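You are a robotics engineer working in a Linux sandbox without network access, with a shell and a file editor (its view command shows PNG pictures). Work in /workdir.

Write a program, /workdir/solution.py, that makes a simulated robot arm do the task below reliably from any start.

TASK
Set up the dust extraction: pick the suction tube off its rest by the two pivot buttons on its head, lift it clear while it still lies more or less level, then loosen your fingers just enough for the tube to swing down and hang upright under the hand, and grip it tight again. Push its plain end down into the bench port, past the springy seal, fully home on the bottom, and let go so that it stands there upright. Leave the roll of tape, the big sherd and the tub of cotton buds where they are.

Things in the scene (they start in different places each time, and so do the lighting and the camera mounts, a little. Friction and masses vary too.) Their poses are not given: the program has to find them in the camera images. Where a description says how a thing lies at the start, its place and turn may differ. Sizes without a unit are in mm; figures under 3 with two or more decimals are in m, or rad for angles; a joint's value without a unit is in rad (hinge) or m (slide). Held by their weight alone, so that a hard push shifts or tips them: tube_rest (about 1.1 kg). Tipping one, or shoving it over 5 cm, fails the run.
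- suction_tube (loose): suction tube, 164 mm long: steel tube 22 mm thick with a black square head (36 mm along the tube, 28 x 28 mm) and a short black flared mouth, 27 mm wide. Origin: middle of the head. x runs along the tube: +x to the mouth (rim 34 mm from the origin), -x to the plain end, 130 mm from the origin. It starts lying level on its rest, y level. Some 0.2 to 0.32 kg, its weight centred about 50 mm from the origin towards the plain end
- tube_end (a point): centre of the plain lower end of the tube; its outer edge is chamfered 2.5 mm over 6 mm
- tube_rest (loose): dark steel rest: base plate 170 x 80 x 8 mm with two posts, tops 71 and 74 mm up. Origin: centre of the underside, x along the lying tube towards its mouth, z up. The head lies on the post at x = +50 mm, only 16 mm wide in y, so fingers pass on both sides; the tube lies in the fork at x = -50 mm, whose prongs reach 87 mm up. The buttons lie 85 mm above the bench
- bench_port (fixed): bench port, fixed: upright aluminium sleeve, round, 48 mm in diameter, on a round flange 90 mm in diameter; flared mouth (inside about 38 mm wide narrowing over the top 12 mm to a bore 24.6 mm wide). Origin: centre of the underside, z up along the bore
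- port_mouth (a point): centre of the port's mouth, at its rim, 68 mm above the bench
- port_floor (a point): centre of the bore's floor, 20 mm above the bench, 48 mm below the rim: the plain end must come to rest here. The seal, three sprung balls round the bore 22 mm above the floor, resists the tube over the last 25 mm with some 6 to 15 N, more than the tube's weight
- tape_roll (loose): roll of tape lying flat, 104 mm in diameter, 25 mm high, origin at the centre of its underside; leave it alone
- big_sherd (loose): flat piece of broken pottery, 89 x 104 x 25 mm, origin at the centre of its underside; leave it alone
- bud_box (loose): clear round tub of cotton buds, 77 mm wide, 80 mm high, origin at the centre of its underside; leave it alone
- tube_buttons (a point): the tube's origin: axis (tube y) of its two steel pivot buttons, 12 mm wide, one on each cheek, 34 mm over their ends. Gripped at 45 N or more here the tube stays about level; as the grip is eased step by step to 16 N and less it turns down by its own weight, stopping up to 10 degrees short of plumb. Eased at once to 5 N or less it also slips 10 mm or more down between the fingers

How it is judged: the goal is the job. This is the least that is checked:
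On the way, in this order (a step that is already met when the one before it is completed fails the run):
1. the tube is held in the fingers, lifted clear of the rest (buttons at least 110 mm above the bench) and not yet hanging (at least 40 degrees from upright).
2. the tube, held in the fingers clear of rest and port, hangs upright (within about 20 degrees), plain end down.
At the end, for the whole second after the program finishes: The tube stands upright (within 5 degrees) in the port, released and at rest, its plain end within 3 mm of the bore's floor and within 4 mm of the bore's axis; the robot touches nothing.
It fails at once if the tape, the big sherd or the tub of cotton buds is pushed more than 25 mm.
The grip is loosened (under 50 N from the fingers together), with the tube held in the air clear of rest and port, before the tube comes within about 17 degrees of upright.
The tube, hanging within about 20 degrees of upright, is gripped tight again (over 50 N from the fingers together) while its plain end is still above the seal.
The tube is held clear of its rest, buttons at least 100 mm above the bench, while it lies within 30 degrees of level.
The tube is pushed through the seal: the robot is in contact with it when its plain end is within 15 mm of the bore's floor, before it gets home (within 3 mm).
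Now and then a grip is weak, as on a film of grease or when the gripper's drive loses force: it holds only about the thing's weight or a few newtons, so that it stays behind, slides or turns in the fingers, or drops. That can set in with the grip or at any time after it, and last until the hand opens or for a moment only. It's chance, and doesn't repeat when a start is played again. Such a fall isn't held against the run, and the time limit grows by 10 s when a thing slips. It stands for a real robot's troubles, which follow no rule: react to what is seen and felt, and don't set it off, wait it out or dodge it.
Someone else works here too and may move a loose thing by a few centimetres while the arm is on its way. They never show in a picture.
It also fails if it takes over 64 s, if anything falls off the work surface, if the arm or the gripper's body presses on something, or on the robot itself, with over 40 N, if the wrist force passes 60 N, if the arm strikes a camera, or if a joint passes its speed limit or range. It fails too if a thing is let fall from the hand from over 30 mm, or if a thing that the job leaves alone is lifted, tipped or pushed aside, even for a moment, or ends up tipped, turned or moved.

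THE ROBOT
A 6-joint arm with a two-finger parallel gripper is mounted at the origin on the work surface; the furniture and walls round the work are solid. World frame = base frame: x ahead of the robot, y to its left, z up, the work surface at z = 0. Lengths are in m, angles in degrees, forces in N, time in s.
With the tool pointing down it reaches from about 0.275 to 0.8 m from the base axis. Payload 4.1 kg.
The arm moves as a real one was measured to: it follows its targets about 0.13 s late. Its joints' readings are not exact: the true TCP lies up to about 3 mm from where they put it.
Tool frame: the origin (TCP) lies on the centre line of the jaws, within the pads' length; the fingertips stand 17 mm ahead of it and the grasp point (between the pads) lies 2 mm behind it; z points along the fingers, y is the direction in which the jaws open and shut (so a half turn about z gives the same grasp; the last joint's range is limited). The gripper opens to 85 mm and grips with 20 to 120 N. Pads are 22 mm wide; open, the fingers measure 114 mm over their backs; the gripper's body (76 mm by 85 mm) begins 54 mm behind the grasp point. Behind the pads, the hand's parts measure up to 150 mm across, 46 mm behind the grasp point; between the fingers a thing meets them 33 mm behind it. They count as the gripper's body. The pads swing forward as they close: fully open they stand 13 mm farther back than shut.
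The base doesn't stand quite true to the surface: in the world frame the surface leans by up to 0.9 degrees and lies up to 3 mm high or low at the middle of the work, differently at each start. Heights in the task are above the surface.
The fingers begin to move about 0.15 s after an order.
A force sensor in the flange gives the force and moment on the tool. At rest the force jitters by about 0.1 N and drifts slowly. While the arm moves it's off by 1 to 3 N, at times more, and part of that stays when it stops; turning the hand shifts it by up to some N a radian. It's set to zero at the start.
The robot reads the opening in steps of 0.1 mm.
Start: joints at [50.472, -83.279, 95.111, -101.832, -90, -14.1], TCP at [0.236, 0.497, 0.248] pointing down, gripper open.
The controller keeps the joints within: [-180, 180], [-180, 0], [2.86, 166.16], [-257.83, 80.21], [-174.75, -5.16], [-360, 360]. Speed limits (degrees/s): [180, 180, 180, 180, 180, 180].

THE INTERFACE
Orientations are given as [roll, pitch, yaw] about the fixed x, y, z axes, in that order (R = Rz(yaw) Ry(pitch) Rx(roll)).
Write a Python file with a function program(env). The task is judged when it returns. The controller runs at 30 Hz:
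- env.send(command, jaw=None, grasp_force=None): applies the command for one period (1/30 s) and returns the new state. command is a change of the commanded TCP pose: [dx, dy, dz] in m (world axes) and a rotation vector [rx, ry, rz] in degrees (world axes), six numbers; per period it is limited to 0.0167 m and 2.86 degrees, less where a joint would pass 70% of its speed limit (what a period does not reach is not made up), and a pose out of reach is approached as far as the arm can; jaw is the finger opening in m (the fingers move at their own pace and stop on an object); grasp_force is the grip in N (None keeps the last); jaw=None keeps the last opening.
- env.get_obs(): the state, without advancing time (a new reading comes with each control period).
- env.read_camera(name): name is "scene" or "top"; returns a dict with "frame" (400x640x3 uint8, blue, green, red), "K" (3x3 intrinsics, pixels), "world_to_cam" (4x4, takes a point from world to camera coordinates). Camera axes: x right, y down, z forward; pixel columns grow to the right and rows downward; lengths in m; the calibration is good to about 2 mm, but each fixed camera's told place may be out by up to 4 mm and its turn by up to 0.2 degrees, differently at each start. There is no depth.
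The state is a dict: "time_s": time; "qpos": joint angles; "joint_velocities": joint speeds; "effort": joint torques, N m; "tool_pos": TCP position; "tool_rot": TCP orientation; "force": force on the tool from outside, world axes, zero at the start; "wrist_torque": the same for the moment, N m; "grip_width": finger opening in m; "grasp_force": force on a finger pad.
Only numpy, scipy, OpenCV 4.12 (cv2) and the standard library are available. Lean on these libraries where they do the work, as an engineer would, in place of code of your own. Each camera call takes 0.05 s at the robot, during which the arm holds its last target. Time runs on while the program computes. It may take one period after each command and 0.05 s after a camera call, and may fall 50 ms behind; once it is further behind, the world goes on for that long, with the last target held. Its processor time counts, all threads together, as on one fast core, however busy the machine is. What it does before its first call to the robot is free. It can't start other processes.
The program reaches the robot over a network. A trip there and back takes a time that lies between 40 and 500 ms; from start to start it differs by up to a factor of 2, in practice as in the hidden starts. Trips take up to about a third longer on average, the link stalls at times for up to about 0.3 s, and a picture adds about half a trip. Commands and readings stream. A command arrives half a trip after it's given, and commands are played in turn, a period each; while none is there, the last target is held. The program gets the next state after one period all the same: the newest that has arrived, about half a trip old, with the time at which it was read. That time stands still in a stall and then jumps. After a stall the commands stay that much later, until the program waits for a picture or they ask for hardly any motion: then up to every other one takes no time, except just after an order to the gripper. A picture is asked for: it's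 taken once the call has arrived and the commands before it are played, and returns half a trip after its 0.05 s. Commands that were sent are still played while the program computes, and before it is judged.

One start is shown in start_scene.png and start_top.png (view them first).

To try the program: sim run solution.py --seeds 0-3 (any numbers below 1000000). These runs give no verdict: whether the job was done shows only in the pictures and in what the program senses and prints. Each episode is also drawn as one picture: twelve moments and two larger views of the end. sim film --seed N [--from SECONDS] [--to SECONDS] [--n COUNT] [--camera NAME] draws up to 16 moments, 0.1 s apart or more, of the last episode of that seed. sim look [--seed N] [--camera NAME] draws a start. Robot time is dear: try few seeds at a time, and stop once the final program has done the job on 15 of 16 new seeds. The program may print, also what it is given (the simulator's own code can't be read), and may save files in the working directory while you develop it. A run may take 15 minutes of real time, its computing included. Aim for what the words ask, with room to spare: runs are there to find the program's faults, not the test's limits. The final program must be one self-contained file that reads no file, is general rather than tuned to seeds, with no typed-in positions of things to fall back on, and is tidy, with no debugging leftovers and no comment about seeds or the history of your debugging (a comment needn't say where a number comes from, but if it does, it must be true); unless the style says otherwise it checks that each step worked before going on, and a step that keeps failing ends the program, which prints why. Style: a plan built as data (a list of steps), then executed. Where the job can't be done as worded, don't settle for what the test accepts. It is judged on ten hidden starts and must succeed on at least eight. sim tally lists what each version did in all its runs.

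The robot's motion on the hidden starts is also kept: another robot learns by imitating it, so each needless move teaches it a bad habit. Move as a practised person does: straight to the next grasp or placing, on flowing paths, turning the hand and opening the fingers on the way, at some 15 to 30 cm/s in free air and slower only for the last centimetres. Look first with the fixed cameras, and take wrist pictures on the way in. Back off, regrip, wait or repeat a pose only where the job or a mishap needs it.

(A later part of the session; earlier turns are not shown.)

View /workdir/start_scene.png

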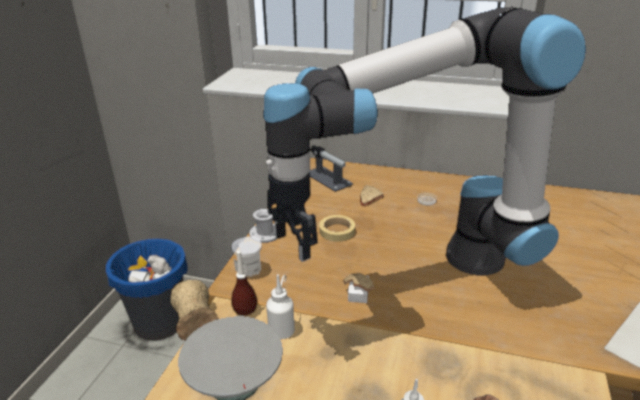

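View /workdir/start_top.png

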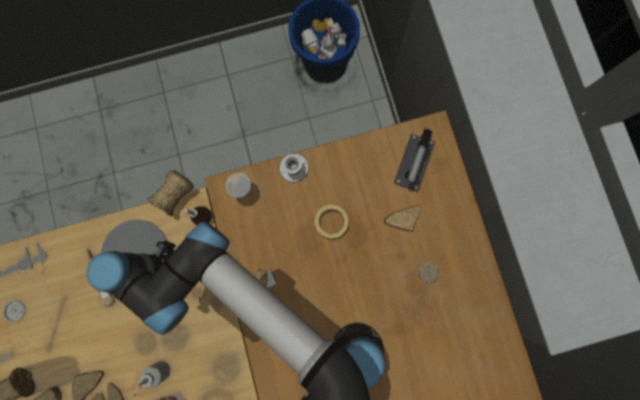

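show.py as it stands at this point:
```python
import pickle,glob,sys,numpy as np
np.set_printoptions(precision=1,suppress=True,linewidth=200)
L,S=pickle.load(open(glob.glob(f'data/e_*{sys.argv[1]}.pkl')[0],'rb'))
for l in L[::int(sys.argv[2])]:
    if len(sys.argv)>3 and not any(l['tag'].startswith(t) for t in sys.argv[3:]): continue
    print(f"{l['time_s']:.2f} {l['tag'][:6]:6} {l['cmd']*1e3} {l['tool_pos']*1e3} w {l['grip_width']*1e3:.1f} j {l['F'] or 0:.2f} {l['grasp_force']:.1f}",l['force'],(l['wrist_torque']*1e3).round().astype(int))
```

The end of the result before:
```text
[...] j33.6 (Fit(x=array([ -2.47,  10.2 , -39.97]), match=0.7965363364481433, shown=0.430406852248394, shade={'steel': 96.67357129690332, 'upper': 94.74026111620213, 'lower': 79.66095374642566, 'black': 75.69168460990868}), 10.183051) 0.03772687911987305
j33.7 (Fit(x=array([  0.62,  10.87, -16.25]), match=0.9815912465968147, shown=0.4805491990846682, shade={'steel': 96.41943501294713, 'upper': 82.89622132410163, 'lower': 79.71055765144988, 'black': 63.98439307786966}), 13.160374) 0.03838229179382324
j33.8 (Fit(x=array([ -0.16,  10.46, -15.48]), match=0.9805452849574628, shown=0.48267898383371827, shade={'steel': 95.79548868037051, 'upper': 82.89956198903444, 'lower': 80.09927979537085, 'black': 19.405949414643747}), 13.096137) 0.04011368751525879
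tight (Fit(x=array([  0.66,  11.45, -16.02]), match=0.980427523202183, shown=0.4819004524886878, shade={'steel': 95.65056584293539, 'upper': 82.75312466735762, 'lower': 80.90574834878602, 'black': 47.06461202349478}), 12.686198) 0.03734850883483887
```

```bash
cd /workdir; cat solution.py wrap.py > dev.py; sim run dev.py --seeds 0-3
```

```text
seed 0: ran (11.97 s, 0.57 s of it while the program computed)
  peaks (forces smoothed over 0.04 s; joint_speed as a share of its limit): {'wrist_N': 5.08, 'joint_speed': 0.53}
  printed:
    DBG fingers [ 1.5891 -1.2275] tube [-5.3651  1.2408  0.7361] 0.8738215484357894 {'plate': 90.54352356455915, 'bolt': 177.5128528302839, 'post': 57.940918085614236, 'steel': 171.4061270151807, 'black': 84.5391228191939}
    DBG port [-9.7987  5.0172] 0.8981149753754034 1.0
    DBG places {'port': array([ 0.6103, -0.114 , -0.0018]), 'tube': array([ 0.5792,  0.0964, -0.0009])} 315.4017521786702
    DBG level Fit(x=array([ 3.2045, 10.2707, 87.6553]), match=0.9586634880299394, shown=0.8408239700374532, shade={'steel': 100.0633471787479, 'upper': 90.61195087290578, 'lower': 93.85539593409958, 'black': 55.03930714011136}) 11.748806
    DBG slack 0.03409223457760281 41.86347842216492
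    DBG onset 14.979704171419144 2.430617254022522
    Could not let it swing upright: the fingers got no firm grip again.
    LOG 1799213612330986413
seed 1: ran (17.0 s, 0.57 s of it while the program computed)
  peaks (forces smoothed over 0.04 s; joint_speed as a share of its limit): {'wrist_N': 33.59, 'joint_speed': 0.24}
  printed:
    DBG fingers [ 0.1498 -0.5679] tube [-3.742  12.5551  2.7688] 0.9174402532144766 {'plate': 82.87942023990557, 'bolt': 137.35617173087968, 'post': 53.49352302303446, 'steel': 135.8022940505435, 'black': 40.52172434239798}
    DBG port [-2.1638  7.4071] 0.8572524395732182 1.0
    DBG places {'port': array([ 0.5347,  0.2211, -0.0018]), 'tube': array([ 0.5076, -0.1603, -0.0033])} 52.95829999543487
    DBG level Fit(x=array([ -4.5164,   6.9376, -88.1098]), match=0.9237180588427486, shown=0.7921348314606742, shade={'steel': 129.23687866253567, 'upper': 181.2888900069738, 'lower': 92.46710592865516, 'black': 44.98873630807222}) 41.870987
    DBG slack 0.03400161477703518 43.31786513328552
    DBG onset 19.808118045330048 3.221342452670214
    DBG hang Fit(x=array([-4.2516,  6.5619,  0.8987]), match=0.6926096981584987, shown=0.43529411764705883, shade={'steel': 106.47312631209722, 'upper': 88.31758318599071, 'lower': 95.46428226902715, 'black': -38.857238901856846}) 5.040148
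    DBG home -0.00010086844321334498 25.493447676909636 [-4.5838  0.0385 -0.    ] [ 0.0032 -0.0021  0.0199]
    LOG 1799213616457741325
seed 2: ran (17.21 s, 0.55 s of it while the program computed)
  peaks (forces smoothed over 0.04 s; joint_speed as a share of its limit): {'wrist_N': 42.1, 'joint_speed': 0.39}
  printed:
    DBG fingers [0.1954 0.3632] tube [-5.9367  7.1542  0.5906] 0.8835997725916962 {'plate': 60.688672578734526, 'bolt': 175.1643194586884, 'post': 47.90871243573954, 'steel': 145.94861106202242, 'black': 71.80941147934533}
    DBG port [-8.0018  9.7895] 0.8986685974131657 1.0
    DBG places {'port': array([ 0.441 , -0.0462, -0.0027]), 'tube': array([ 0.5526,  0.0254, -0.0023])} 296.2011525829265
    DBG level Fit(x=array([-0.7366, 10.533 , 86.1418]), match=0.9035090918304165, shown=0.8189102564102564, shade={'steel': 153.77988048354553, 'upper': 84.03026356764504, 'lower': 187.42212804612691, 'black': 50.3831315196519}) 33.74143
    DBG slack 0.03399337092484368 43.22243928909302
    DBG onset 14.030259400606155 2.3589481337246903
    DBG hang Fit(x=array([-2.177 , 12.9383,  1.4571]), match=0.9329181973532749, shown=0.4375, shade={'steel': 132.07828555193703, 'upper': 82.31870359134781, 'lower': 125.23037177186563, 'black': -51.44020683723858}) 25.382162
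    DBG home -0.006444653526226793 26.130292037438615 [-5.149   1.7341 -0.    ] [ 0.0026 -0.0042  0.0136]
    LOG 1799213615760640126
seed 3: ran (9.35 s, 0.57 s of it while the program computed)
  peaks (forces smoothed over 0.04 s; joint_speed as a share of its limit): {'wrist_N': 6.18, 'joint_speed': 0.21}
  printed:
    DBG fingers [-0.3508 -2.5458] tube [-10.8766  17.7547  -0.647 ] 0.9526355319936004 {'plate': 45.39226696688027, 'bolt': 118.32198522717886, 'post': 37.57174602034357, 'steel': 76.47190959653557, 'black': 32.32205207030577}
    The tube has been moved; following it.
    DBG port [-3.5904 11.6594] 0.8948065269550745 1.0
    DBG places {'port': array([ 0.4886,  0.1251, -0.0033]), 'tube': array([ 0.6481, -0.1963, -0.0017])} 17.249199675460925
    DBG level Fit(x=array([-9.8857,  8.7289, 31.4462]), match=0.7899202174018748, shown=0.7905844155844156, shade={'steel': 90.61173206155748, 'upper': 86.82801731510172, 'lower': 88.49349316503132, 'black': 53.57765274790241}) 30.906685
    Could not check that it lies level: the tube turned in the fingers before its time.
    LOG 1799213609716511793
seed 0 drawn, picture: /workdir/pics/film_18_0.png
seed 1 drawn, picture: /workdir/pics/film_18_1.png
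seed 2 drawn, picture: /workdir/pics/film_18_2.png
seed 3 drawn, picture: /workdir/pics/film_18_3.png
4 run
```

```bash
cd /workdir; python3 show.py 6413 2 swing; python3 show.py 0126 2 swing aim push let; python3 show.py 1793 3 grasp carry check
```

View /workdir/pics/film_18_0.png

View /workdir/pics/film_18_3.png

```text
6.86 swing_ [ 610.3 -114.   227.2] [ 610.3 -114.   226.9] w 31.8 j 32.54 69.6 [-7.1 -7.4 -3.2] [-199   94  -69]
6.92 swing_ [ 610.3 -114.   227.2] [ 610.3 -114.   226.9] w 31.8 j 32.54 69.6 [-6.8 -7.  -3.3] [-205  100  -64]
6.99 swing_ [ 610.3 -114.   227.2] [ 610.3 -114.   226.9] w 31.8 j 32.54 69.6 [-6.4 -7.1 -3. ] [-204   98  -63]
7.06 swing_ [ 610.3 -114.   227.2] [ 610.3 -114.   226.9] w 31.8 j 32.54 69.6 [-6.6 -7.2 -3.2] [-201   99  -55]
7.12 swing_ [ 610.3 -114.   227.2] [ 610.3 -114.   226.9] w 32.7 j 32.54 43.0 [-6.9 -7.6 -3.1] [-203   93  -66]
7.19 swing_ [ 610.3 -114.   227.2] [ 610.3 -114.   226.9] w 32.7 j 32.54 41.9 [-6.6 -7.3 -2.9] [-202   91  -74]
7.26 swing_ [ 610.3 -114.   227.2] [ 610.3 -114.   226.9] w 32.7 j 32.54 41.9 [-7.  -7.4 -3. ] [-208   90  -67]
7.33 swing_ [ 610.3 -114.   227.2] [ 610.3 -114.   226.9] w 32.7 j 32.54 41.9 [-6.5 -7.1 -2.9] [-210   94  -66]
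7.39 swing_ [ 610.3 -114.   227.2] [ 610.3 -114.   226.9] w 32.7 j 32.72 41.9 [-6.8 -7.3 -3. ] [-215   92  -62]
7.46 swing_ [ 610.3 -114.   227.2] [ 610.3 -114.   226.9] w 32.7 j 32.88 41.9 [-7.  -7.2 -2.8] [-201   95  -57]
7.52 swing_ [ 610.3 -114.   227.2] [ 610.3 -114.   226.9] w 32.7 j 33.02 41.9 [-6.7 -7.4 -3.1] [-202   97  -63]
7.59 swing_ [ 610.3 -114.   227.2] [ 610.3 -114.   226.9] w 32.7 j 33.15 41.9 [-6.7 -7.3 -3.1] [-206   98  -65]
7.66 swing_ [ 610.3 -114.   227.2] [ 610.3 -114.   226.9] w 32.9 j 33.26 36.9 [-6.7 -6.9 -3.1] [-215   92  -67]
7.72 swing_ [ 610.3 -114.   227.2] [ 610.3 -114.   226.9] w 33.0 j 33.35 32.3 [-7.  -7.4 -3. ] [-205   82  -67]
7.79 swing_ [ 610.3 -114.   227.2] [ 610.3 -114.   226.9] w 33.2 j 33.44 28.2 [-6.6 -7.2 -3.4] [-204   96  -55]
7.86 swing_ [ 610.3 -114.   227.2] [ 610.3 -114.   226.9] w 33.3 j 33.52 24.6 [-6.8 -7.4 -3.2] [-210   87  -61]
7.92 swing_ [ 610.3 -114.   227.2] [ 610.3 -114.   227. ] w 33.3 j 33.58 21.4 [-6.7 -7.2 -3. ] [-209   94  -65]
7.99 swing_ [ 610.3 -114.   227.2] [ 610.3 -114.   226.9] w 33.4 j 33.64 18.6 [-6.7 -7.4 -3.2] [-199   87  -66]
8.06 swing_ [ 610.3 -114.   227.2] [ 610.3 -114.   226.9] w 33.4 j 33.69 16.1 [-6.5 -7.3 -3.3] [-222   85  -60]
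8.12 swing_ [ 610.3 -114.   227.2] [ 610.3 -114.   227. ] w 33.6 j 33.74 13.9 [-6.8 -7.2 -2.9] [-221  118  -62]
8.18 swing_ [ 610.3 -114.   227.2] [ 610.3 -114.   227. ] w 33.6 j 33.78 12.1 [-6.7 -7.5 -2.6] [-232  161  -57]
8.26 swing_ [ 610.3 -114.   227.2] [ 610.2 -114.   227. ] w 33.7 j 33.82 10.2 [-6.7 -7.4 -2.5] [-253  288  -70]
8.32 swing_ [ 610.3 -114.   227.2] [ 610.2 -114.   226.9] w 33.7 j 33.85 8.6 [-7.4 -8.2 -3. ] [-279  339  -65]
8.39 swing_ [ 610.3 -114.   227.2] [ 610.2 -114.   226.9] w 33.7 j 33.88 7.1 [-7.  -7.8 -3.5] [-234  175  -62]
8.46 swing_ [ 610.3 -114.   227.2] [ 610.3 -114.   226.9] w 33.7 j 33.90 5.9 [-5.9 -7.2 -2.9] [-190  -19  -59]
8.52 swing_ [ 610.3 -114.   227.2] [ 610.3 -113.9  226.9] w 33.9 j 33.93 4.9 [-5.9 -7.4 -2.7] [-187  -59  -60]
8.59 swing_ [ 610.3 -114.   227.2] [ 610.3 -113.9  226.9] w 33.9 j 33.94 4.0 [-6.4 -7.6 -3. ] [-262  211  -58]
8.66 swing_ [ 610.3 -114.   227.2] [ 610.2 -114.   226.9] w 33.9 j 33.96 3.1 [-6.7 -7.9 -3.3] [-262  230  -60]
8.72 swing_ [ 610.3 -114.   227.2] [ 610.2 -114.   226.9] w 33.9 j 33.98 2.4 [-6.5 -7.8 -3. ] [-274  261  -61]
8.79 swing_ [ 610.3 -114.   227.2] [ 610.2 -114.   226.9] w 33.9 j 33.99 1.8 [-6.6 -7.8 -3. ] [-282  283  -66]
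8.86 swing_ [ 610.3 -114.   227.2] [ 610.2 -114.   226.9] w 33.9 j 34.00 1.3 [-6.7 -7.9 -3. ] [-266  271  -67]
8.93 swing_ [ 610.3 -114.   227.2] [ 610.3 -114.   227. ] w 33.9 j 34.00 0.8 [-6.7 -8.  -1.4] [-273  244  -56]
8.99 swing_ [ 610.3 -114.   227.2] [ 610.3 -114.   227.1] w 34.0 j 34.00 0.0 [-6.7 -8.2  0.3] [-278  225  -59]
9.06 swing_ [ 610.3 -114.   227.2] [ 610.3 -114.   227.2] w 34.0 j 34.00 0.1 [-6.7 -7.3 -0.3] [-117  158  -69]
9.12 swing_ [ 610.3 -114.   227.2] [ 610.3 -114.   227.2] w 34.0 j 0.00 0.0 [-7.  -8.1  0.1] [-286  247  -60]
9.19 swing_ [ 610.3 -114.   227.2] [ 610.3 -114.   227.2] w 34.0 j 0.00 0.0 [-7.2 -8.6 -0.1] [-287  244  -60]
9.26 swing_ [ 610.3 -114.   227.2] [ 610.3 -114.   227.2] w 34.0 j 0.00 0.0 [-7.3 -8.4 -0.2] [-282  247  -61]
9.32 swing_ [ 610.3 -114.   227.2] [ 610.3 -114.   227.2] w 34.0 j 0.00 0.0 [-7.  -8.4 -0.4] [-278  243  -59]
9.39 swing_ [ 610.3 -114.   227.2] [ 610.3 -114.   227.2] w 25.6 j 0.00 0.0 [-7.2 -8.  -0.3] [-281  238  -67]
9.45 swing_ [ 610.3 -114.   227.2] [ 610.3 -114.   227.2] w 17.0 j 0.00 0.0 [-6.9 -8.4 -0.5] [-287  236  -62]
9.53 swing_ [ 610.3 -114.   227.2] [ 610.3 -114.   227.2] w 5.8 j 0.00 0.0 [-6.8 -8.4 -0.4] [-283  240  -62]
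9.59 swing_ [ 610.3 -114.   227.2] [ 610.3 -114.   227.2] w 0.1 j 0.00 0.0 [-6.9 -8.4 -0.3] [-281  243  -70]
9.66 swing_ [ 610.3 -114.   227.2] [ 610.3 -114.   227.2] w 0.0 j 0.00 0.0 [-7.  -8.7 -0.3] [-281  239  -68]
9.72 swing_ [ 610.3 -114.   227.2] [ 610.3 -114.   227.2] w 0.0 j 0.00 0.0 [-7.2 -8.3 -0.4] [-289  245  -68]
9.79 swing_ [ 610.3 -114.   227.2] [ 610.3 -114.   227.2] w 0.0 j 0.00 0.0 [-7.1 -8.2 -0.4] [-290  240  -67]
9.86 swing_ [ 610.3 -114.   227.2] [ 610.3 -114.   227.2] w 0.0 j 0.00 0.0 [-7.5 -8.4 -0.5] [-288  242  -59]
9.93 swing_ [ 610.3 -114.   227.2] [ 610.3 -114.   227.2] w 0.0 j 0.00 0.0 [-6.5 -8.5 -0.4] [-292  238  -64]
9.99 swing_ [ 610.3 -114.   227.2] [ 610.3 -114.   227.2] w 0.0 j 0.00 0.0 [-6.9 -8.4 -0.1] [-281  254  -73]
10.05 swing_ [ 610.3 -114.   227.2] [ 610.3 -114.   227.2] w 0.0 j 0.00 0.0 [-7.1 -8.6 -0.4] [-294  236  -69]
10.12 swing_ [ 610.3 -114.   227.2] [ 610.3 -114.   227.2] w 0.0 j 0.00 0.0 [-6.9 -8.2 -0.4] [-285  237  -64]
10.19 swing_ [ 610.3 -114.   227.2] [ 610.3 -114.   227.2] w 0.0 j 0.00 0.0 [-6.6 -8.1 -0. ] [-290  241  -66]
10.26 swing_ [ 610.3 -114.   227.2] [ 610.3 -114.   227.2] w 0.0 j 0.00 0.0 [-7.2 -8.3 -0.1] [-291  240  -53]
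10.32 swing_ [ 610.3 -114.   227.2] [ 610.3 -114.   227.2] w 0.0 j 0.00 0.0 [-7.2 -8.2  0.1] [-293  233  -58]
10.39 swing_ [ 610.3 -114.   227.2] [ 610.3 -114.   227.2] w 0.0 j 0.00 0.0 [-6.9 -8.3 -0.7] [-290  242  -67]
10.46 swing_ [ 610.3 -114.   227.2] [ 610.3 -114.   227.2] w 0.0 j 0.00 0.0 [-7.  -8.6  0.1] [-283  234  -55]
10.53 swing_ [ 610.3 -114.   227.2] [ 610.3 -114.   227.2] w 0.0 j 0.00 0.0 [-7.  -8.5 -0.3] [-284  230  -63]
6.63 swing_ [441.  -46.2 226.3] [441.  -46.2 226.1] w 31.7 j 32.39 69.6 [-0.6 -0.4 -2.7] [-81  69 -11]
6.70 swing_ [441.  -46.2 226.3] [440.9 -46.2 226.1] w 31.7 j 32.39 69.6 [-0.2 -0.6 -2.5] [-79  66   0]
6.77 swing_ [441.  -46.2 226.3] [440.9 -46.2 226.1] w 31.7 j 32.39 69.6 [-0.1 -0.4 -2.9] [-86  79  -2]
6.83 swing_ [441.  -46.2 226.3] [440.9 -46.2 226.1] w 32.6 j 32.39 43.5 [-0.4 -0.3 -2.4] [-84  67  -5]
6.90 swing_ [441.  -46.2 226.3] [440.9 -46.2 226.1] w 32.6 j 32.39 43.2 [-0.3 -0.4 -2.7] [-85  61  -9]
6.97 swing_ [441.  -46.2 226.3] [440.9 -46.2 226.1] w 32.6 j 32.39 43.2 [-0.2 -0.6 -2.6] [-86  68  -6]
7.03 swing_ [441.  -46.2 226.3] [440.9 -46.2 226.1] w 32.6 j 32.49 43.2 [-0.4 -0.3 -2.8] [-80  72  -5]
7.10 swing_ [441.  -46.2 226.3] [440.9 -46.2 226.1] w 32.6 j 32.66 43.2 [-0.5 -0.4 -2.7] [-87  69 -21]
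7.17 swing_ [441.  -46.2 226.3] [440.9 -46.2 226.1] w 32.6 j 32.82 43.2 [-0.2 -0.5 -2.8] [-85  67 -12]
7.23 swing_ [441.  -46.2 226.3] [440.9 -46.2 226.1] w 32.6 j 32.96 41.0 [-0.2 -0.8 -2.5] [-86  68 -11]
7.30 swing_ [441.  -46.2 226.3] [440.9 -46.2 226.1] w 32.9 j 33.08 36.2 [-0.2 -0.4 -2.6] [-87  66 -13]
7.37 swing_ [441.  -46.2 226.3] [440.9 -46.2 226.1] w 32.9 j 33.18 31.9 [-0.5 -0.4 -2.5] [-86  69 -17]
7.43 swing_ [441.  -46.2 226.3] [440.9 -46.2 226.1] w 33.0 j 33.28 28.2 [-0.3 -0.6 -2.5] [-79  69  -7]
7.49 swing_ [441.  -46.2 226.3] [440.9 -46.2 226.1] w 33.2 j 33.36 25.1 [-0.4 -0.4 -2.3] [-86  68  -3]
7.56 swing_ [441.  -46.2 226.3] [440.9 -46.2 226.1] w 33.3 j 33.43 22.3 [-0.5 -0.5 -2.4] [-82  69 -11]
7.63 swing_ [441.  -46.2 226.3] [440.9 -46.2 226.1] w 33.3 j 33.50 19.6 [-0.4 -0.5 -2.9] [-88  70 -13]
7.70 swing_ [441.  -46.2 226.3] [440.9 -46.2 226.1] w 33.4 j 33.56 17.5 [-0.2 -0.  -2.7] [-85  69  -7]
7.77 swing_ [441.  -46.2 226.3] [440.9 -46.2 226.1] w 33.4 j 33.61 15.7 [-0.2 -0.4 -2.7] [-89  69 -11]
7.83 swing_ [441.  -46.2 226.3] [440.9 -46.2 226.1] w 33.6 j 33.65 14.0 [-0.2 -0.6 -2.5] [-63  70 -12]
7.89 swing_ [441.  -46.2 226.3] [440.9 -46.2 226.1] w 33.6 j 33.69 12.4 [-0.2 -0.7 -2.7] [-40  25  -1]
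7.97 swing_ [441.  -46.2 226.3] [441.  -46.2 226.1] w 33.6 j 33.73 10.7 [ 0.1 -0.3 -2.2] [ -8  -5 -18]
8.03 swing_ [441.  -46.2 226.3] [441.  -46.2 226.1] w 33.7 j 33.76 9.5 [ 0.  -0.2 -2.3] [ 27 -17  -9]
8.10 swing_ [441.  -46.2 226.3] [440.9 -46.2 226.1] w 33.7 j 33.79 8.3 [-0.1 -0.6 -2.4] [-28  25  -4]
8.17 swing_ [441.  -46.2 226.3] [440.9 -46.2 226.1] w 33.7 j 33.81 7.3 [-0.4 -1.  -2.8] [-112   96    0]
8.22 swing_ [441.  -46.2 226.3] [440.9 -46.2 226.1] w 33.7 j 33.83 6.5 [-0.8 -1.1 -2.6] [-132  125  -15]
8.30 swing_ [441.  -46.2 226.3] [440.9 -46.2 226.1] w 33.7 j 33.85 5.7 [-0.2  0.2 -2.3] [112 -70  -7]
8.37 swing_ [441.  -46.2 226.3] [440.9 -46.2 226.1] w 33.9 j 33.87 5.0 [-0.6 -0.5 -2.5] [-95  85 -10]
8.43 swing_ [441.  -46.2 226.3] [440.9 -46.2 226.1] w 33.9 j 33.88 4.4 [ 0.3 -0.2 -2.4] [130 -99 -18]
8.50 swing_ [441.  -46.2 226.3] [440.9 -46.2 226.1] w 33.9 j 33.89 3.9 [ 0.1 -0.9 -2.8] [-85  87  -8]
8.57 swing_ [441.  -46.2 226.3] [441.  -46.2 226.1] w 33.9 j 33.91 3.5 [ 0.4 -0.5 -2.6] [ 98 -52  -5]
8.63 swing_ [441.  -46.2 226.3] [440.9 -46.2 226.1] w 33.9 j 33.91 3.0 [-0.2 -1.1 -2.5] [-37  32  -7]
8.70 swing_ [441.  -46.2 226.3] [441.  -46.2 226.1] w 33.9 j 33.91 2.7 [ 0.1 -0.8 -2.5] [28 -6 -6]
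8.77 swing_ [441.  -46.2 226.3] [440.9 -46.2 226.1] w 33.9 j 33.91 2.4 [-0.1 -0.8 -2.9] [ 36 -24  -6]
8.83 swing_ [441.  -46.2 226.3] [441.  -46.2 226.1] w 33.9 j 0.00 2.4 [ 0.3 -1.2 -2.3] [-10  23 -13]
8.90 swing_ [441.  -46.2 226.3] [440.9 -46.2 226.1] w 33.9 j 0.00 2.4 [ 0.7 -0.5 -2.9] [ 54 -44  -6]
8.97 swing_ [441.  -46.2 226.3] [440.9 -46.2 226.1] w 33.9 j 0.00 2.4 [ 0.3 -1.  -2.8] [-34  37  -2]
9.17 aim_at [441.  -46.2 226.2] [440.9 -46.2 226.1] w 32.6 j 0.00 40.8 [ 0.2 -0.8 -2.5] [19 -4 -2]
9.24 aim_at [441.2 -46.  225.2] [440.9 -46.2 226.1] w 32.6 j 0.00 40.8 [ 0.4 -0.9 -2.9] [17  5 -3]
9.31 aim_at [441.7 -45.4 222.9] [441.  -46.1 226. ] w 32.6 j 0.00 40.8 [ 0.4 -0.9 -2.4] [ 4 11 -8]
9.38 aim_at [442.2 -44.8 220.3] [441.1 -46.  225.4] w 32.6 j 0.00 40.8 [-0.2 -0.6 -1.5] [-17  -5 -11]
9.43 aim_at [442.5 -44.4 218.6] [441.4 -45.7 224. ] w 32.6 j 0.00 40.8 [ 0.7  0.  -1.2] [  3 -10 -13]
9.51 aim_at [442.6 -44.3 218.2] [441.8 -45.1 221.6] w 32.6 j 0.00 40.8 [-0.5 -1.8 -2.5] [ 51 -31 -18]
9.57 push_h [442.6 -44.3 217.7] [442.2 -44.6 219.7] w 32.6 j 0.00 40.8 [-0.2 -1.2 -2.5] [ 59 -54 -15]
9.62 push_h [442.6 -44.3 216.5] [442.3 -44.4 218.9] w 32.6 j 0.00 40.8 [-0.3 -0.4 -2.3] [ 60 -68  -7]
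9.62 push_h [442.6 -44.3 214.7] [442.3 -44.4 218.9] w 32.6 j 0.00 40.8 [-0.3 -0.4 -2.3] [ 60 -68  -7]
9.78 push_h [442.6 -44.3 212.6] [442.5 -44.2 217.3] w 32.6 j 0.00 40.8 [-0.1 -0.7 -2.1] [ 59 -42  -6]
9.84 push_h [442.6 -44.3 210.6] [442.5 -44.2 217. ] w 32.6 j 0.00 40.8 [-0.3 -0.7 -1.6] [ 51 -48  -4]
9.91 push_h [442.6 -44.3 209.5] [442.6 -44.2 216.1] w 32.6 j 0.00 40.8 [-0.1 -1.5 -2.4] [ 69 -46 -19]
9.97 push_h [442.6 -44.3 209. ] [442.6 -44.2 214.5] w 32.6 j 0.00 40.8 [ 0.6 -1.8 -1.6] [ 66 -43 -17]
10.04 push_h [442.6 -44.3 208.2] [442.5 -44.2 212.6] w 32.6 j 0.00 40.8 [-0.4  0.1 -1.3] [ 48 -53 -14]
10.11 push_h [442.6 -44.3 207.4] [442.5 -44.2 210.8] w 32.6 j 0.00 40.8 [ 0.2 -1.1 -3. ] [ 66 -39 -13]
10.18 push_h [442.6 -44.3 206.2] [442.5 -44.2 209.7] w 32.6 j 0.00 40.8 [ 0.  -0.4 -2.3] [ 58 -41  -6]
10.24 push_h [442.6 -44.3 205. ] [442.5 -44.2 208.9] w 32.6 j 0.00 40.8 [-0.2 -1.4 -2. ] [ 55 -38 -14]
10.31 push_h [442.6 -44.3 204. ] [442.5 -44.2 208.1] w 32.6 j 0.00 40.8 [ 0.5 -0.9 -2.4] [ 63 -45  -4]
10.38 push_h [442.6 -44.3 203.2] [442.5 -44.2 207.2] w 32.6 j 0.00 40.8 [-0.6 -0.9 -2. ] [ 59 -46  -6]
10.44 push_h [442.6 -44.3 202.1] [442.5 -44.2 206.1] w 32.6 j 0.00 40.8 [ 0.5 -0.9 -2.1] [ 53 -42   0]
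10.51 push_h [442.6 -44.3 201.2] [442.5 -44.2 205. ] w 32.6 j 0.00 40.8 [-0.3 -0.6 -2.2] [ 59 -49 -13]
10.57 push_h [442.6 -44.3 200.1] [442.5 -44.2 204. ] w 32.6 j 0.00 40.8 [-0.  -0.8 -2.5] [ 65 -48 -14]
10.63 push_h [442.6 -44.3 199. ] [442.5 -44.2 203.2] w 32.6 j 0.00 40.8 [-0.1 -0.7 -3.1] [ 57 -42  -7]
10.71 push_h [442.6 -44.3 198.2] [442.5 -44.2 202.1] w 32.6 j 0.00 40.8 [ 1.2  0.3 -2.1] [ 58 -43   6]
10.78 push_h [442.6 -44.3 197.1] [442.5 -44.2 201.1] w 32.6 j 0.00 40.8 [ 0.4 -0.4 -1.9] [ 56 -48  -3]
10.84 push_h [442.6 -44.3 196. ] [442.5 -44.2 200. ] w 32.6 j 0.00 40.8 [-0.4 -1.6 -2.2] [ 62 -43 -17]
10.91 push_h [442.6 -44.3 195. ] [442.5 -44.2 199.1] w 32.6 j 0.00 40.8 [ 0.1 -1.5 -2.1] [ 59 -40  -8]
10.97 push_h [442.6 -44.3 194.2] [442.5 -44.2 198.1] w 32.6 j 0.00 40.8 [ 0.4 -1.  -1.6] [ 60 -47 -16]
11.04 push_h [442.6 -44.3 193.1] [442.5 -44.2 197. ] w 32.6 j 0.00 40.8 [ 0.  -0.8 -1.9] [ 64 -52  -6]
11.11 push_h [442.6 -44.3 192. ] [442.5 -44.2 196. ] w 32.6 j 0.00 40.8 [-0.3 -0.5 -1. ] [  6 -84  -5]
11.17 push_h [442.6 -44.3 190.7] [442.5 -44.2 195.1] w 32.6 j 0.00 40.8 [-0.3 -0.3 -1.7] [-15 -48  -7]
11.24 push_h [442.6 -44.3 189.3] [442.5 -44.2 194.1] w 32.6 j 0.00 40.8 [-0.4 -1.2 -1. ] [-113 -114  -13]
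11.31 push_h [442.6 -44.3 187.8] [442.6 -44.3 193.1] w 32.6 j 0.00 40.8 [ 0.1 -1.7 -0.4] [-223 -224    1]
11.38 push_h [442.7 -44.4 186.7] [442.6 -44.3 192. ] w 32.6 j 0.00 40.9 [ 0.3 -2.6 -0.9] [-370 -342    4]
11.44 push_h [442.8 -44.6 185.8] [442.7 -44.4 190.8] w 32.6 j 0.00 40.9 [ 0.7 -2.8 -0.6] [-533 -506    4]
11.50 push_h [443.  -44.9 185. ] [442.8 -44.5 189.7] w 32.6 j 0.00 41.1 [ 0.9 -2.9  1.2] [-543 -483   15]
11.57 push_h [443.2 -45.2 184.3] [442.8 -44.5 188.2] w 32.6 j 0.00 40.9 [ 1.6 -2.5 -1.2] [-695 -651   30]
11.64 push_h [443.5 -45.5 183.7] [442.9 -44.7 187.1] w 32.6 j 0.00 40.9 [ 1.6 -2.1 -0.6] [-799 -733   26]
11.71 push_h [443.8 -46.  183.1] [443.  -44.9 186.1] w 32.6 j 0.00 40.9 [ 2.1 -3.3  0.3] [-843 -777   20]
11.77 push_h [444.2 -46.4 182.6] [443.2 -45.1 185.5] w 32.6 j 0.00 40.9 [ 2.2 -2.6  0.8] [-857 -784   33]
11.84 push_h [444.5 -46.8 182.1] [443.5 -45.4 184.6] w 32.6 j 0.00 40.9 [ 2.4 -2.8  0.1] [-804 -729   48]
11.91 push_h [444.9 -47.2 181.5] [443.7 -45.8 184. ] w 32.6 j 0.00 41.0 [ 1.8 -2.2  1. ] [-714 -613   25]
11.97 push_h [445.1 -47.6 180.8] [444.  -46.1 183.4] w 32.6 j 0.00 40.8 [ 1.9 -2.1 -0.8] [-632 -550   27]
12.04 push_h [445.3 -47.8 180.1] [444.2 -46.5 182.7] w 32.6 j 0.00 40.8 [ 1.1 -2.2 -1.7] [-451 -337   13]
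12.11 push_h [445.4 -48.  179.1] [444.5 -46.9 182. ] w 32.6 j 0.00 40.8 [ 0.1 -1.1 -2.5] [-249 -148   -3]
12.18 push_h [445.4 -48.1 177.7] [444.7 -47.2 181.4] w 32.6 j 0.00 40.8 [ 0.1 -0.4 -2.6] [-133  -20   -1]
12.24 push_h [445.4 -48.1 176. ] [444.9 -47.5 180.7] w 32.6 j 0.00 40.8 [ 0.1 -0.8 -2.5] [-59  28  -5]
12.31 push_h [445.4 -48.1 174.2] [445.1 -47.8 179.9] w 32.6 j 0.00 40.8 [ 0.3 -1.  -2.2] [-46  29  -7]
12.38 push_h [445.4 -48.1 172.3] [445.2 -47.9 178.9] w 32.6 j 0.00 40.8 [-0.3 -0.3 -1.8] [-3 78  1]
12.44 push_h [445.4 -48.1 170.5] [445.2 -48.  177.6] w 32.6 j 0.00 40.8 [ 0.2 -0.9 -1.9] [ 4 89 -2]
12.51 push_h [445.4 -48.1 168.7] [445.2 -48.1 175.9] w 32.6 j 0.00 40.8 [ 0.1 -1.5 -1.9] [  4 113   1]
12.57 push_h [445.3 -48.1 167. ] [445.2 -48.1 174.4] w 32.6 j 0.00 40.8 [-0.2 -1.  -2.5] [ 14 106 -16]
12.64 push_h [445.3 -48.1 165.3] [445.3 -48.1 172.4] w 32.6 j 0.00 41.1 [-1.9 -1.   3. ] [128 306 -25]
12.71 push_h [445.2 -48.1 164.1] [445.4 -48.1 170.8] w 32.6 j 0.00 41.3 [-0.9 -0.7  5.1] [157 321 -25]
12.78 push_h [445.1 -48.1 163.7] [445.4 -48.2 169.1] w 32.6 j 0.00 41.1 [-0.2  0.5  1.8] [ -7 171  -9]
12.84 push_h [445.  -48.1 163.5] [445.4 -48.2 167.3] w 32.6 j 0.00 41.2 [-0.8  0.1  3.1] [ 40 214 -30]
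12.91 push_h [445.  -48.1 163.1] [445.3 -48.2 165.7] w 32.6 j 0.00 41.1 [-0.6 -0.8  1.2] [-10 151 -12]
12.97 push_h [444.9 -48.1 162.8] [445.2 -48.2 164.6] w 32.6 j 0.00 41.1 [-0.6 -0.7  1.9] [-14 154 -10]
13.04 push_h [444.9 -48.1 162.1] [445.1 -48.2 163.9] w 32.6 j 0.00 41.2 [-0.3 -0.4  2.5] [ -9 170 -14]
13.11 push_h [444.9 -48.1 161.5] [445.1 -48.2 163.5] w 32.6 j 0.00 41.1 [ 0.2 -1.2  1.4] [-69 123  -5]
13.18 push_h [444.9 -48.1 161. ] [445.  -48.2 163.1] w 32.6 j 0.00 41.2 [-0.6 -1.1  2.9] [-44 117  -5]
13.24 push_h [444.9 -48.1 160.5] [445.  -48.2 162.5] w 32.6 j 0.00 41.1 [-0.9 -0.9  1.1] [-30  82  -4]
13.31 push_h [444.9 -48.1 160. ] [444.9 -48.2 162. ] w 32.6 j 0.00 41.1 [-0.4 -0.2  1.6] [ -7  80 -11]
13.38 push_h [444.9 -48.1 159.4] [444.9 -48.2 161.4] w 32.6 j 0.00 41.1 [ 0.  -0.9  1.2] [-19  89 -13]
13.44 push_h [444.9 -48.1 158.9] [444.9 -48.2 160.9] w 32.6 j 0.00 41.1 [-0.8 -1.3  1.2] [-45 117 -10]
13.51 push_h [444.8 -48.1 158.4] [444.9 -48.2 160.4] w 32.6 j 0.00 41.1 [-0.9 -0.6  2.1] [-42 141 -16]
13.57 push_h [444.8 -48.1 157.8] [444.9 -48.2 159.8] w 32.6 j 0.00 41.1 [-0.9 -1.   1.5] [-39 127 -19]
13.64 push_h [444.8 -48.1 157.3] [444.9 -48.2 159.3] w 32.6 j 0.00 41.1 [ 0.1 -0.3  2.4] [  2 153   1]
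13.71 push_h [444.8 -48.1 156.7] [444.9 -48.2 158.8] w 32.6 j 0.00 41.1 [-0.5 -0.7  2.1] [ 23 137  -7]
13.78 push_h [444.7 -48.1 156.3] [444.8 -48.2 158.2] w 32.6 j 0.00 41.1 [ 0.4 -0.3  1.3] [-20 158  -4]
13.84 push_h [444.7 -48.1 155.6] [444.8 -48.2 157.7] w 32.6 j 0.00 41.1 [ 0.2 -1.   1.3] [-11 141  -6]
13.91 push_h [444.7 -48.1 155.2] [444.8 -48.2 157.1] w 32.6 j 0.00 41.1 [ 0.  -0.7  1.6] [ -3 115  -9]
13.97 push_h [444.7 -48.1 154.6] [444.8 -48.2 156.6] w 32.6 j 0.00 41.1 [-0.1 -0.7  1.6] [-33 125  -7]
14.04 push_h [444.7 -48.1 154. ] [444.8 -48.2 156.1] w 32.6 j 0.00 41.2 [-0.4 -0.5  1.8] [-40 129  -3]
14.11 push_h [444.6 -48.1 153.5] [444.7 -48.2 155.6] w 32.6 j 0.00 41.1 [ 0.3 -0.7  1.3] [-75 132 -13]
14.18 push_h [444.6 -48.1 153. ] [444.7 -48.2 155. ] w 32.6 j 0.00 41.1 [ 0.3 -0.7  1.6] [-76 111  -3]
14.24 push_h [444.6 -48.1 152.5] [444.7 -48.2 154.5] w 32.6 j 0.00 41.1 [-0.2 -0.5  1.2] [-71 107   1]
14.31 push_h [444.6 -48.1 151.9] [444.8 -48.2 154.1] w 32.6 j 0.00 41.7 [-0.7  0.2  8.4] [ 48 462  -2]
14.37 push_h [444.3 -48.1 151.2] [445.  -48.3 153.9] w 32.6 j 0.00 42.2 [-2.2  0.3 14.6] [218 876 -27]
14.44 push_h [443.8 -48.  150.6] [445.2 -48.4 153.8] w 32.6 j 0.00 42.9 [-3.6  0.8 22.7] [ 396 1395  -41]
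14.51 let_go [443.5 -47.9 153.7] [445.3 -48.5 153.7] w 32.6 j 0.00 43.5 [-5.1  1.1 29.8] [ 540 1872  -49]
14.57 let_go [443.5 -47.9 153.7] [445.4 -48.6 153.5] w 32.6 j 62.00 44.3 [-6.6  2.2 39.4] [ 726 2354  -61]
14.64 let_go [443.5 -47.9 153.7] [445.4 -48.6 153.4] w 32.6 j 62.00 44.6 [-5.9  2.8 43.4] [ 747 2301  -56]
14.71 let_go [443.5 -47.9 153.7] [444.6 -48.3 153.9] w 32.6 j 62.00 42.3 [-1.4  0.6 15.4] [270 767 -11]
14.78 let_go [443.5 -47.9 153.7] [444.1 -48.2 154.1] w 32.6 j 62.00 41.6 [-0.2 -0.6  6.8] [-171   -6    9]
14.84 let_go [443.5 -47.9 153.7] [443.6 -48.  153.8] w 39.8 j 62.00 0.0 [-0.4 -1.  -0.5] [ 43  -6 -12]
14.91 let_go [443.5 -47.9 153.8] [443.5 -47.9 153.7] w 49.6 j 62.00 0.0 [-0.2 -0.7  0.2] [ 40 -28  -3]
14.97 let_go [443.5 -47.9 154.7] [443.5 -47.9 153.7] w 59.3 j 62.00 0.0 [-0.  -1.1  0. ] [ 34 -26 -14]
15.04 let_go [443.5 -47.9 158.2] [443.5 -47.9 153.7] w 62.0 j 62.00 0.0 [-0.1 -0.7  0.2] [ 44 -32  -5]
15.11 let_go [443.5 -47.9 165.3] [443.5 -47.9 153.8] w 62.0 j 62.00 0.0 [-0.6 -0.3 -0.3] [ 34 -29  -3]
15.18 let_go [443.5 -47.9 175.6] [443.4 -47.9 154.5] w 62.0 j 62.00 0.0 [-0.9 -0.2 -0.7] [ 34 -38 -11]
15.24 let_go [443.5 -47.9 187.6] [443.4 -47.9 156.8] w 62.0 j 62.00 0.0 [-0.4 -0.3 -1.2] [ 50 -19   2]
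15.31 let_go [443.5 -47.9 199.9] [443.3 -47.9 162. ] w 62.0 j 62.00 0.0 [-0.3 -0.2 -0.5] [ 43 -18   6]
15.38 let_go [443.5 -47.9 211.9] [443.4 -47.9 170.3] w 62.0 j 62.00 0.0 [-0.8  0.8 -0. ] [ 40 -27 -11]
15.44 let_go [443.5 -47.9 222.2] [443.5 -47.9 180.8] w 62.0 j 62.00 0.0 [-0.2 -0.2  0.1] [ 42 -31  -9]
15.50 let_go [443.5 -47.9 229.3] [443.6 -48.  191. ] w 62.0 j 62.00 0.0 [-1.1  0.1 -0.9] [ 41 -17  -7]
15.57 let_go [443.5 -47.9 232.7] [443.7 -48.  204.4] w 62.0 j 62.00 0.0 [-1.  -0.1  0.3] [ 38 -24 -14]
15.64 let_go [443.5 -47.9 233.7] [443.8 -48.  215.3] w 62.0 j 62.00 0.0 [-0.  -0.8  1.2] [ 37 -20   0]
4.21 grasp_ [ 656.  -208.9  156. ] [ 656. -209.  156.] w 62.0 j 62.00 0.0 [-0.2 -0.6 -0.5] [-3 11  5]
4.31 grasp_ [ 655.7 -208.4  155.1] [ 656.  -208.9  156. ] w 62.0 j 62.00 0.0 [ 0.1 -0.8 -0.4] [-2  1 -7]
4.42 grasp_ [ 654.3 -206.3  151.3] [ 655.9 -208.7  155.7] w 62.0 j 62.00 0.0 [-0.2 -0.7 -0.1] [-20 -10  -5]
4.52 grasp_ [ 652.  -202.5  143.3] [ 655.2 -207.8  153.9] w 62.0 j 62.00 0.0 [-0.3 -0.9 -0.2] [-41 -12 -16]
4.61 grasp_ [ 649.8 -198.9  132.2] [ 653.8 -205.4  149.4] w 62.0 j 62.00 0.0 [ 0.8 -0.9  0.4] [-30 -10   4]
4.71 grasp_ [ 648.6 -197.   120.1] [ 651.7 -201.8  140.9] w 62.0 j 62.00 0.0 [ 0.9 -0.4 -0.3] [ -2   9 -11]
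4.81 grasp_ [ 648.2 -196.4  107.9] [ 649.9 -198.9  130.6] w 62.0 j 62.00 0.0 [ 0.2 -0.2 -0.8] [13 12 -4]
4.91 grasp_ [ 648.1 -196.3   97.5] [ 648.8 -197.2  118.9] w 62.0 j 62.00 0.0 [-0.3  0.2 -1.5] [-5  7 -8]
5.01 grasp_ [ 648.1 -196.3   91.4] [ 648.4 -196.5  107.2] w 62.0 j 62.00 0.0 [ 1.2 -1.4 -0.5] [-22  -7 -11]
5.12 grasp_ [ 648.1 -196.3   89.4] [ 648.1 -196.3   96.9] w 62.0 j 62.00 0.0 [ 1.2 -1.8 -1. ] [-14  11  -3]
5.21 grasp_ [ 648.1 -196.3   89.3] [ 648.1 -196.3   91.9] w 62.0 j 0.00 0.0 [-0.5 -1.4 -1.4] [-10   9 -15]
5.32 grasp_ [ 648.1 -196.3   89.3] [ 648.1 -196.3   89.7] w 62.0 j 0.00 0.0 [ 0.4 -1.4  0. ] [-10  -1  -8]
5.41 grasp_ [ 648.1 -196.3   89.3] [ 648.1 -196.3   89.4] w 61.4 j 0.00 0.0 [ 0.6 -1.2 -0.7] [-30 -21  -7]
5.52 grasp_ [ 648.1 -196.3   89.3] [ 648.2 -196.3   89.3] w 46.3 j 0.00 0.2 [ 1.1 -0.7 -0.3] [ -55 -163  -13]
5.62 grasp_ [ 648.1 -196.3   89.3] [ 648.2 -196.3   89.5] w 32.0 j 0.00 64.3 [-3.3  0.3 12.1] [ 348 1041  -35]
5.72 carry_ [ 648.1 -196.3   90.3] [ 648.3 -196.4   89.8] w 31.7 j 0.00 68.9 [-0.2 -1.2  4.1] [ 27 167 -49]
5.82 carry_ [ 648.1 -196.3   97.9] [ 648.3 -196.4   89.9] w 31.5 j 0.00 69.2 [ 1.8 -1.5 -0.2] [ -55 -167  -13]
5.92 carry_ [ 648.1 -196.2  116.4] [ 647.9 -196.2   92. ] w 31.5 j 0.00 69.4 [-1.1 -1.1 -4.9] [-69 -45  13]
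6.02 carry_ [ 647.5 -195.1  143.5] [ 647.8 -196.1  101.9] w 31.5 j 0.00 69.6 [-0.  -1.2 -6.8] [  55 -171   -3]
6.11 carry_ [ 645.  -190.   172.4] [ 647.8 -195.9  119.9] w 31.5 j 0.00 69.7 [ 0.7 -1.7 -3.9] [  17 -182   -4]
6.22 carry_ [ 637.7 -175.3  196.6] [ 647.  -193.9  148.6] w 31.5 j 0.00 69.7 [-1.5 -1.8 -4.1] [ -85 -205   10]
6.31 carry_ [ 626.2 -152.   210.3] [ 643.9 -187.4  173.8] w 31.5 j 0.00 69.7 [-0.6 -1.  -3.8] [-201 -250    5]
6.42 carry_ [ 613.4 -126.3  217.1] [ 635.3 -170.   197.4] w 31.5 j 0.00 69.7 [ 2.  -1.8 -3.4] [-131 -216    4]
6.51 carry_ [ 600.3 -100.   220.8] [ 625.  -149.   209.4] w 31.5 j 0.00 69.7 [ 0.1 -2.8 -2. ] [ -26 -175   -8]
6.62 carry_ [587.2 -73.6 222.9] [ 611.4 -121.4  217. ] w 31.5 j 0.00 69.7 [ 1.2 -0.8 -2. ] [  15 -164  -11]
6.71 carry_ [574.1 -47.1 224.1] [599.4 -97.3 220.5] w 31.5 j 0.00 69.7 [-0.1  0.  -4.1] [  27 -159  -11]
6.82 carry_ [560.9 -20.6 224.9] [585.2 -68.7 222.8] w 31.5 j 0.00 69.7 [ 0.7 -2.3 -3.4] [  31 -150   -9]
6.91 carry_ [547.8   5.9 225.3] [573.2 -44.5 224. ] w 31.5 j 0.00 69.7 [ 1.7 -2.  -3.8] [  38 -144   -5]
7.01 carry_ [534.6  32.3 225.5] [560.  -18.  224.7] w 31.5 j 0.00 69.7 [ 2.4 -1.9 -4.7] [  42 -151  -15]
7.12 carry_ [521.5  58.8 225.6] [545.8  10.7 225.2] w 31.5 j 0.00 69.7 [ 2.7 -0.5 -5.3] [  28 -155  -10]
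7.21 carry_ [508.5  85.  225.7] [533.7  35.  225.4] w 31.5 j 0.00 69.7 [ 1.  -0.5 -4.3] [  50 -157   -9]
7.31 carry_ [497.4 107.4 225.7] [520.6  61.5 225.5] w 31.5 j 0.00 69.7 [-0.  -2.7 -5. ] [  55 -134  -21]
7.42 carry_ [490.8 120.6 225.7] [507.   88.8 225.5] w 31.5 j 0.00 69.7 [-0.3  0.1 -4.7] [232 -60 -30]
7.52 carry_ [488.8 124.8 225.7] [499.  104.3 225.6] w 31.5 j 0.00 69.7 [ 1.6 -1.4 -5.3] [  19 -152   -6]
7.62 check_ [488.6 125.1 225.7] [493.3 115.7 225.5] w 31.5 j 0.00 69.7 [-0.3 -0.4 -4.2] [182 -64 -17]
7.72 check_ [488.6 125.1 225.7] [489.9 122.5 225.5] w 31.5 j 0.00 69.7 [-0.2 -1.4 -3.8] [170 -98 -17]
7.81 check_ [488.6 125.1 225.7] [488.8 124.5 225.5] w 31.5 j 0.00 69.7 [-0.1 -1.9 -3.9] [  83 -124  -27]
```

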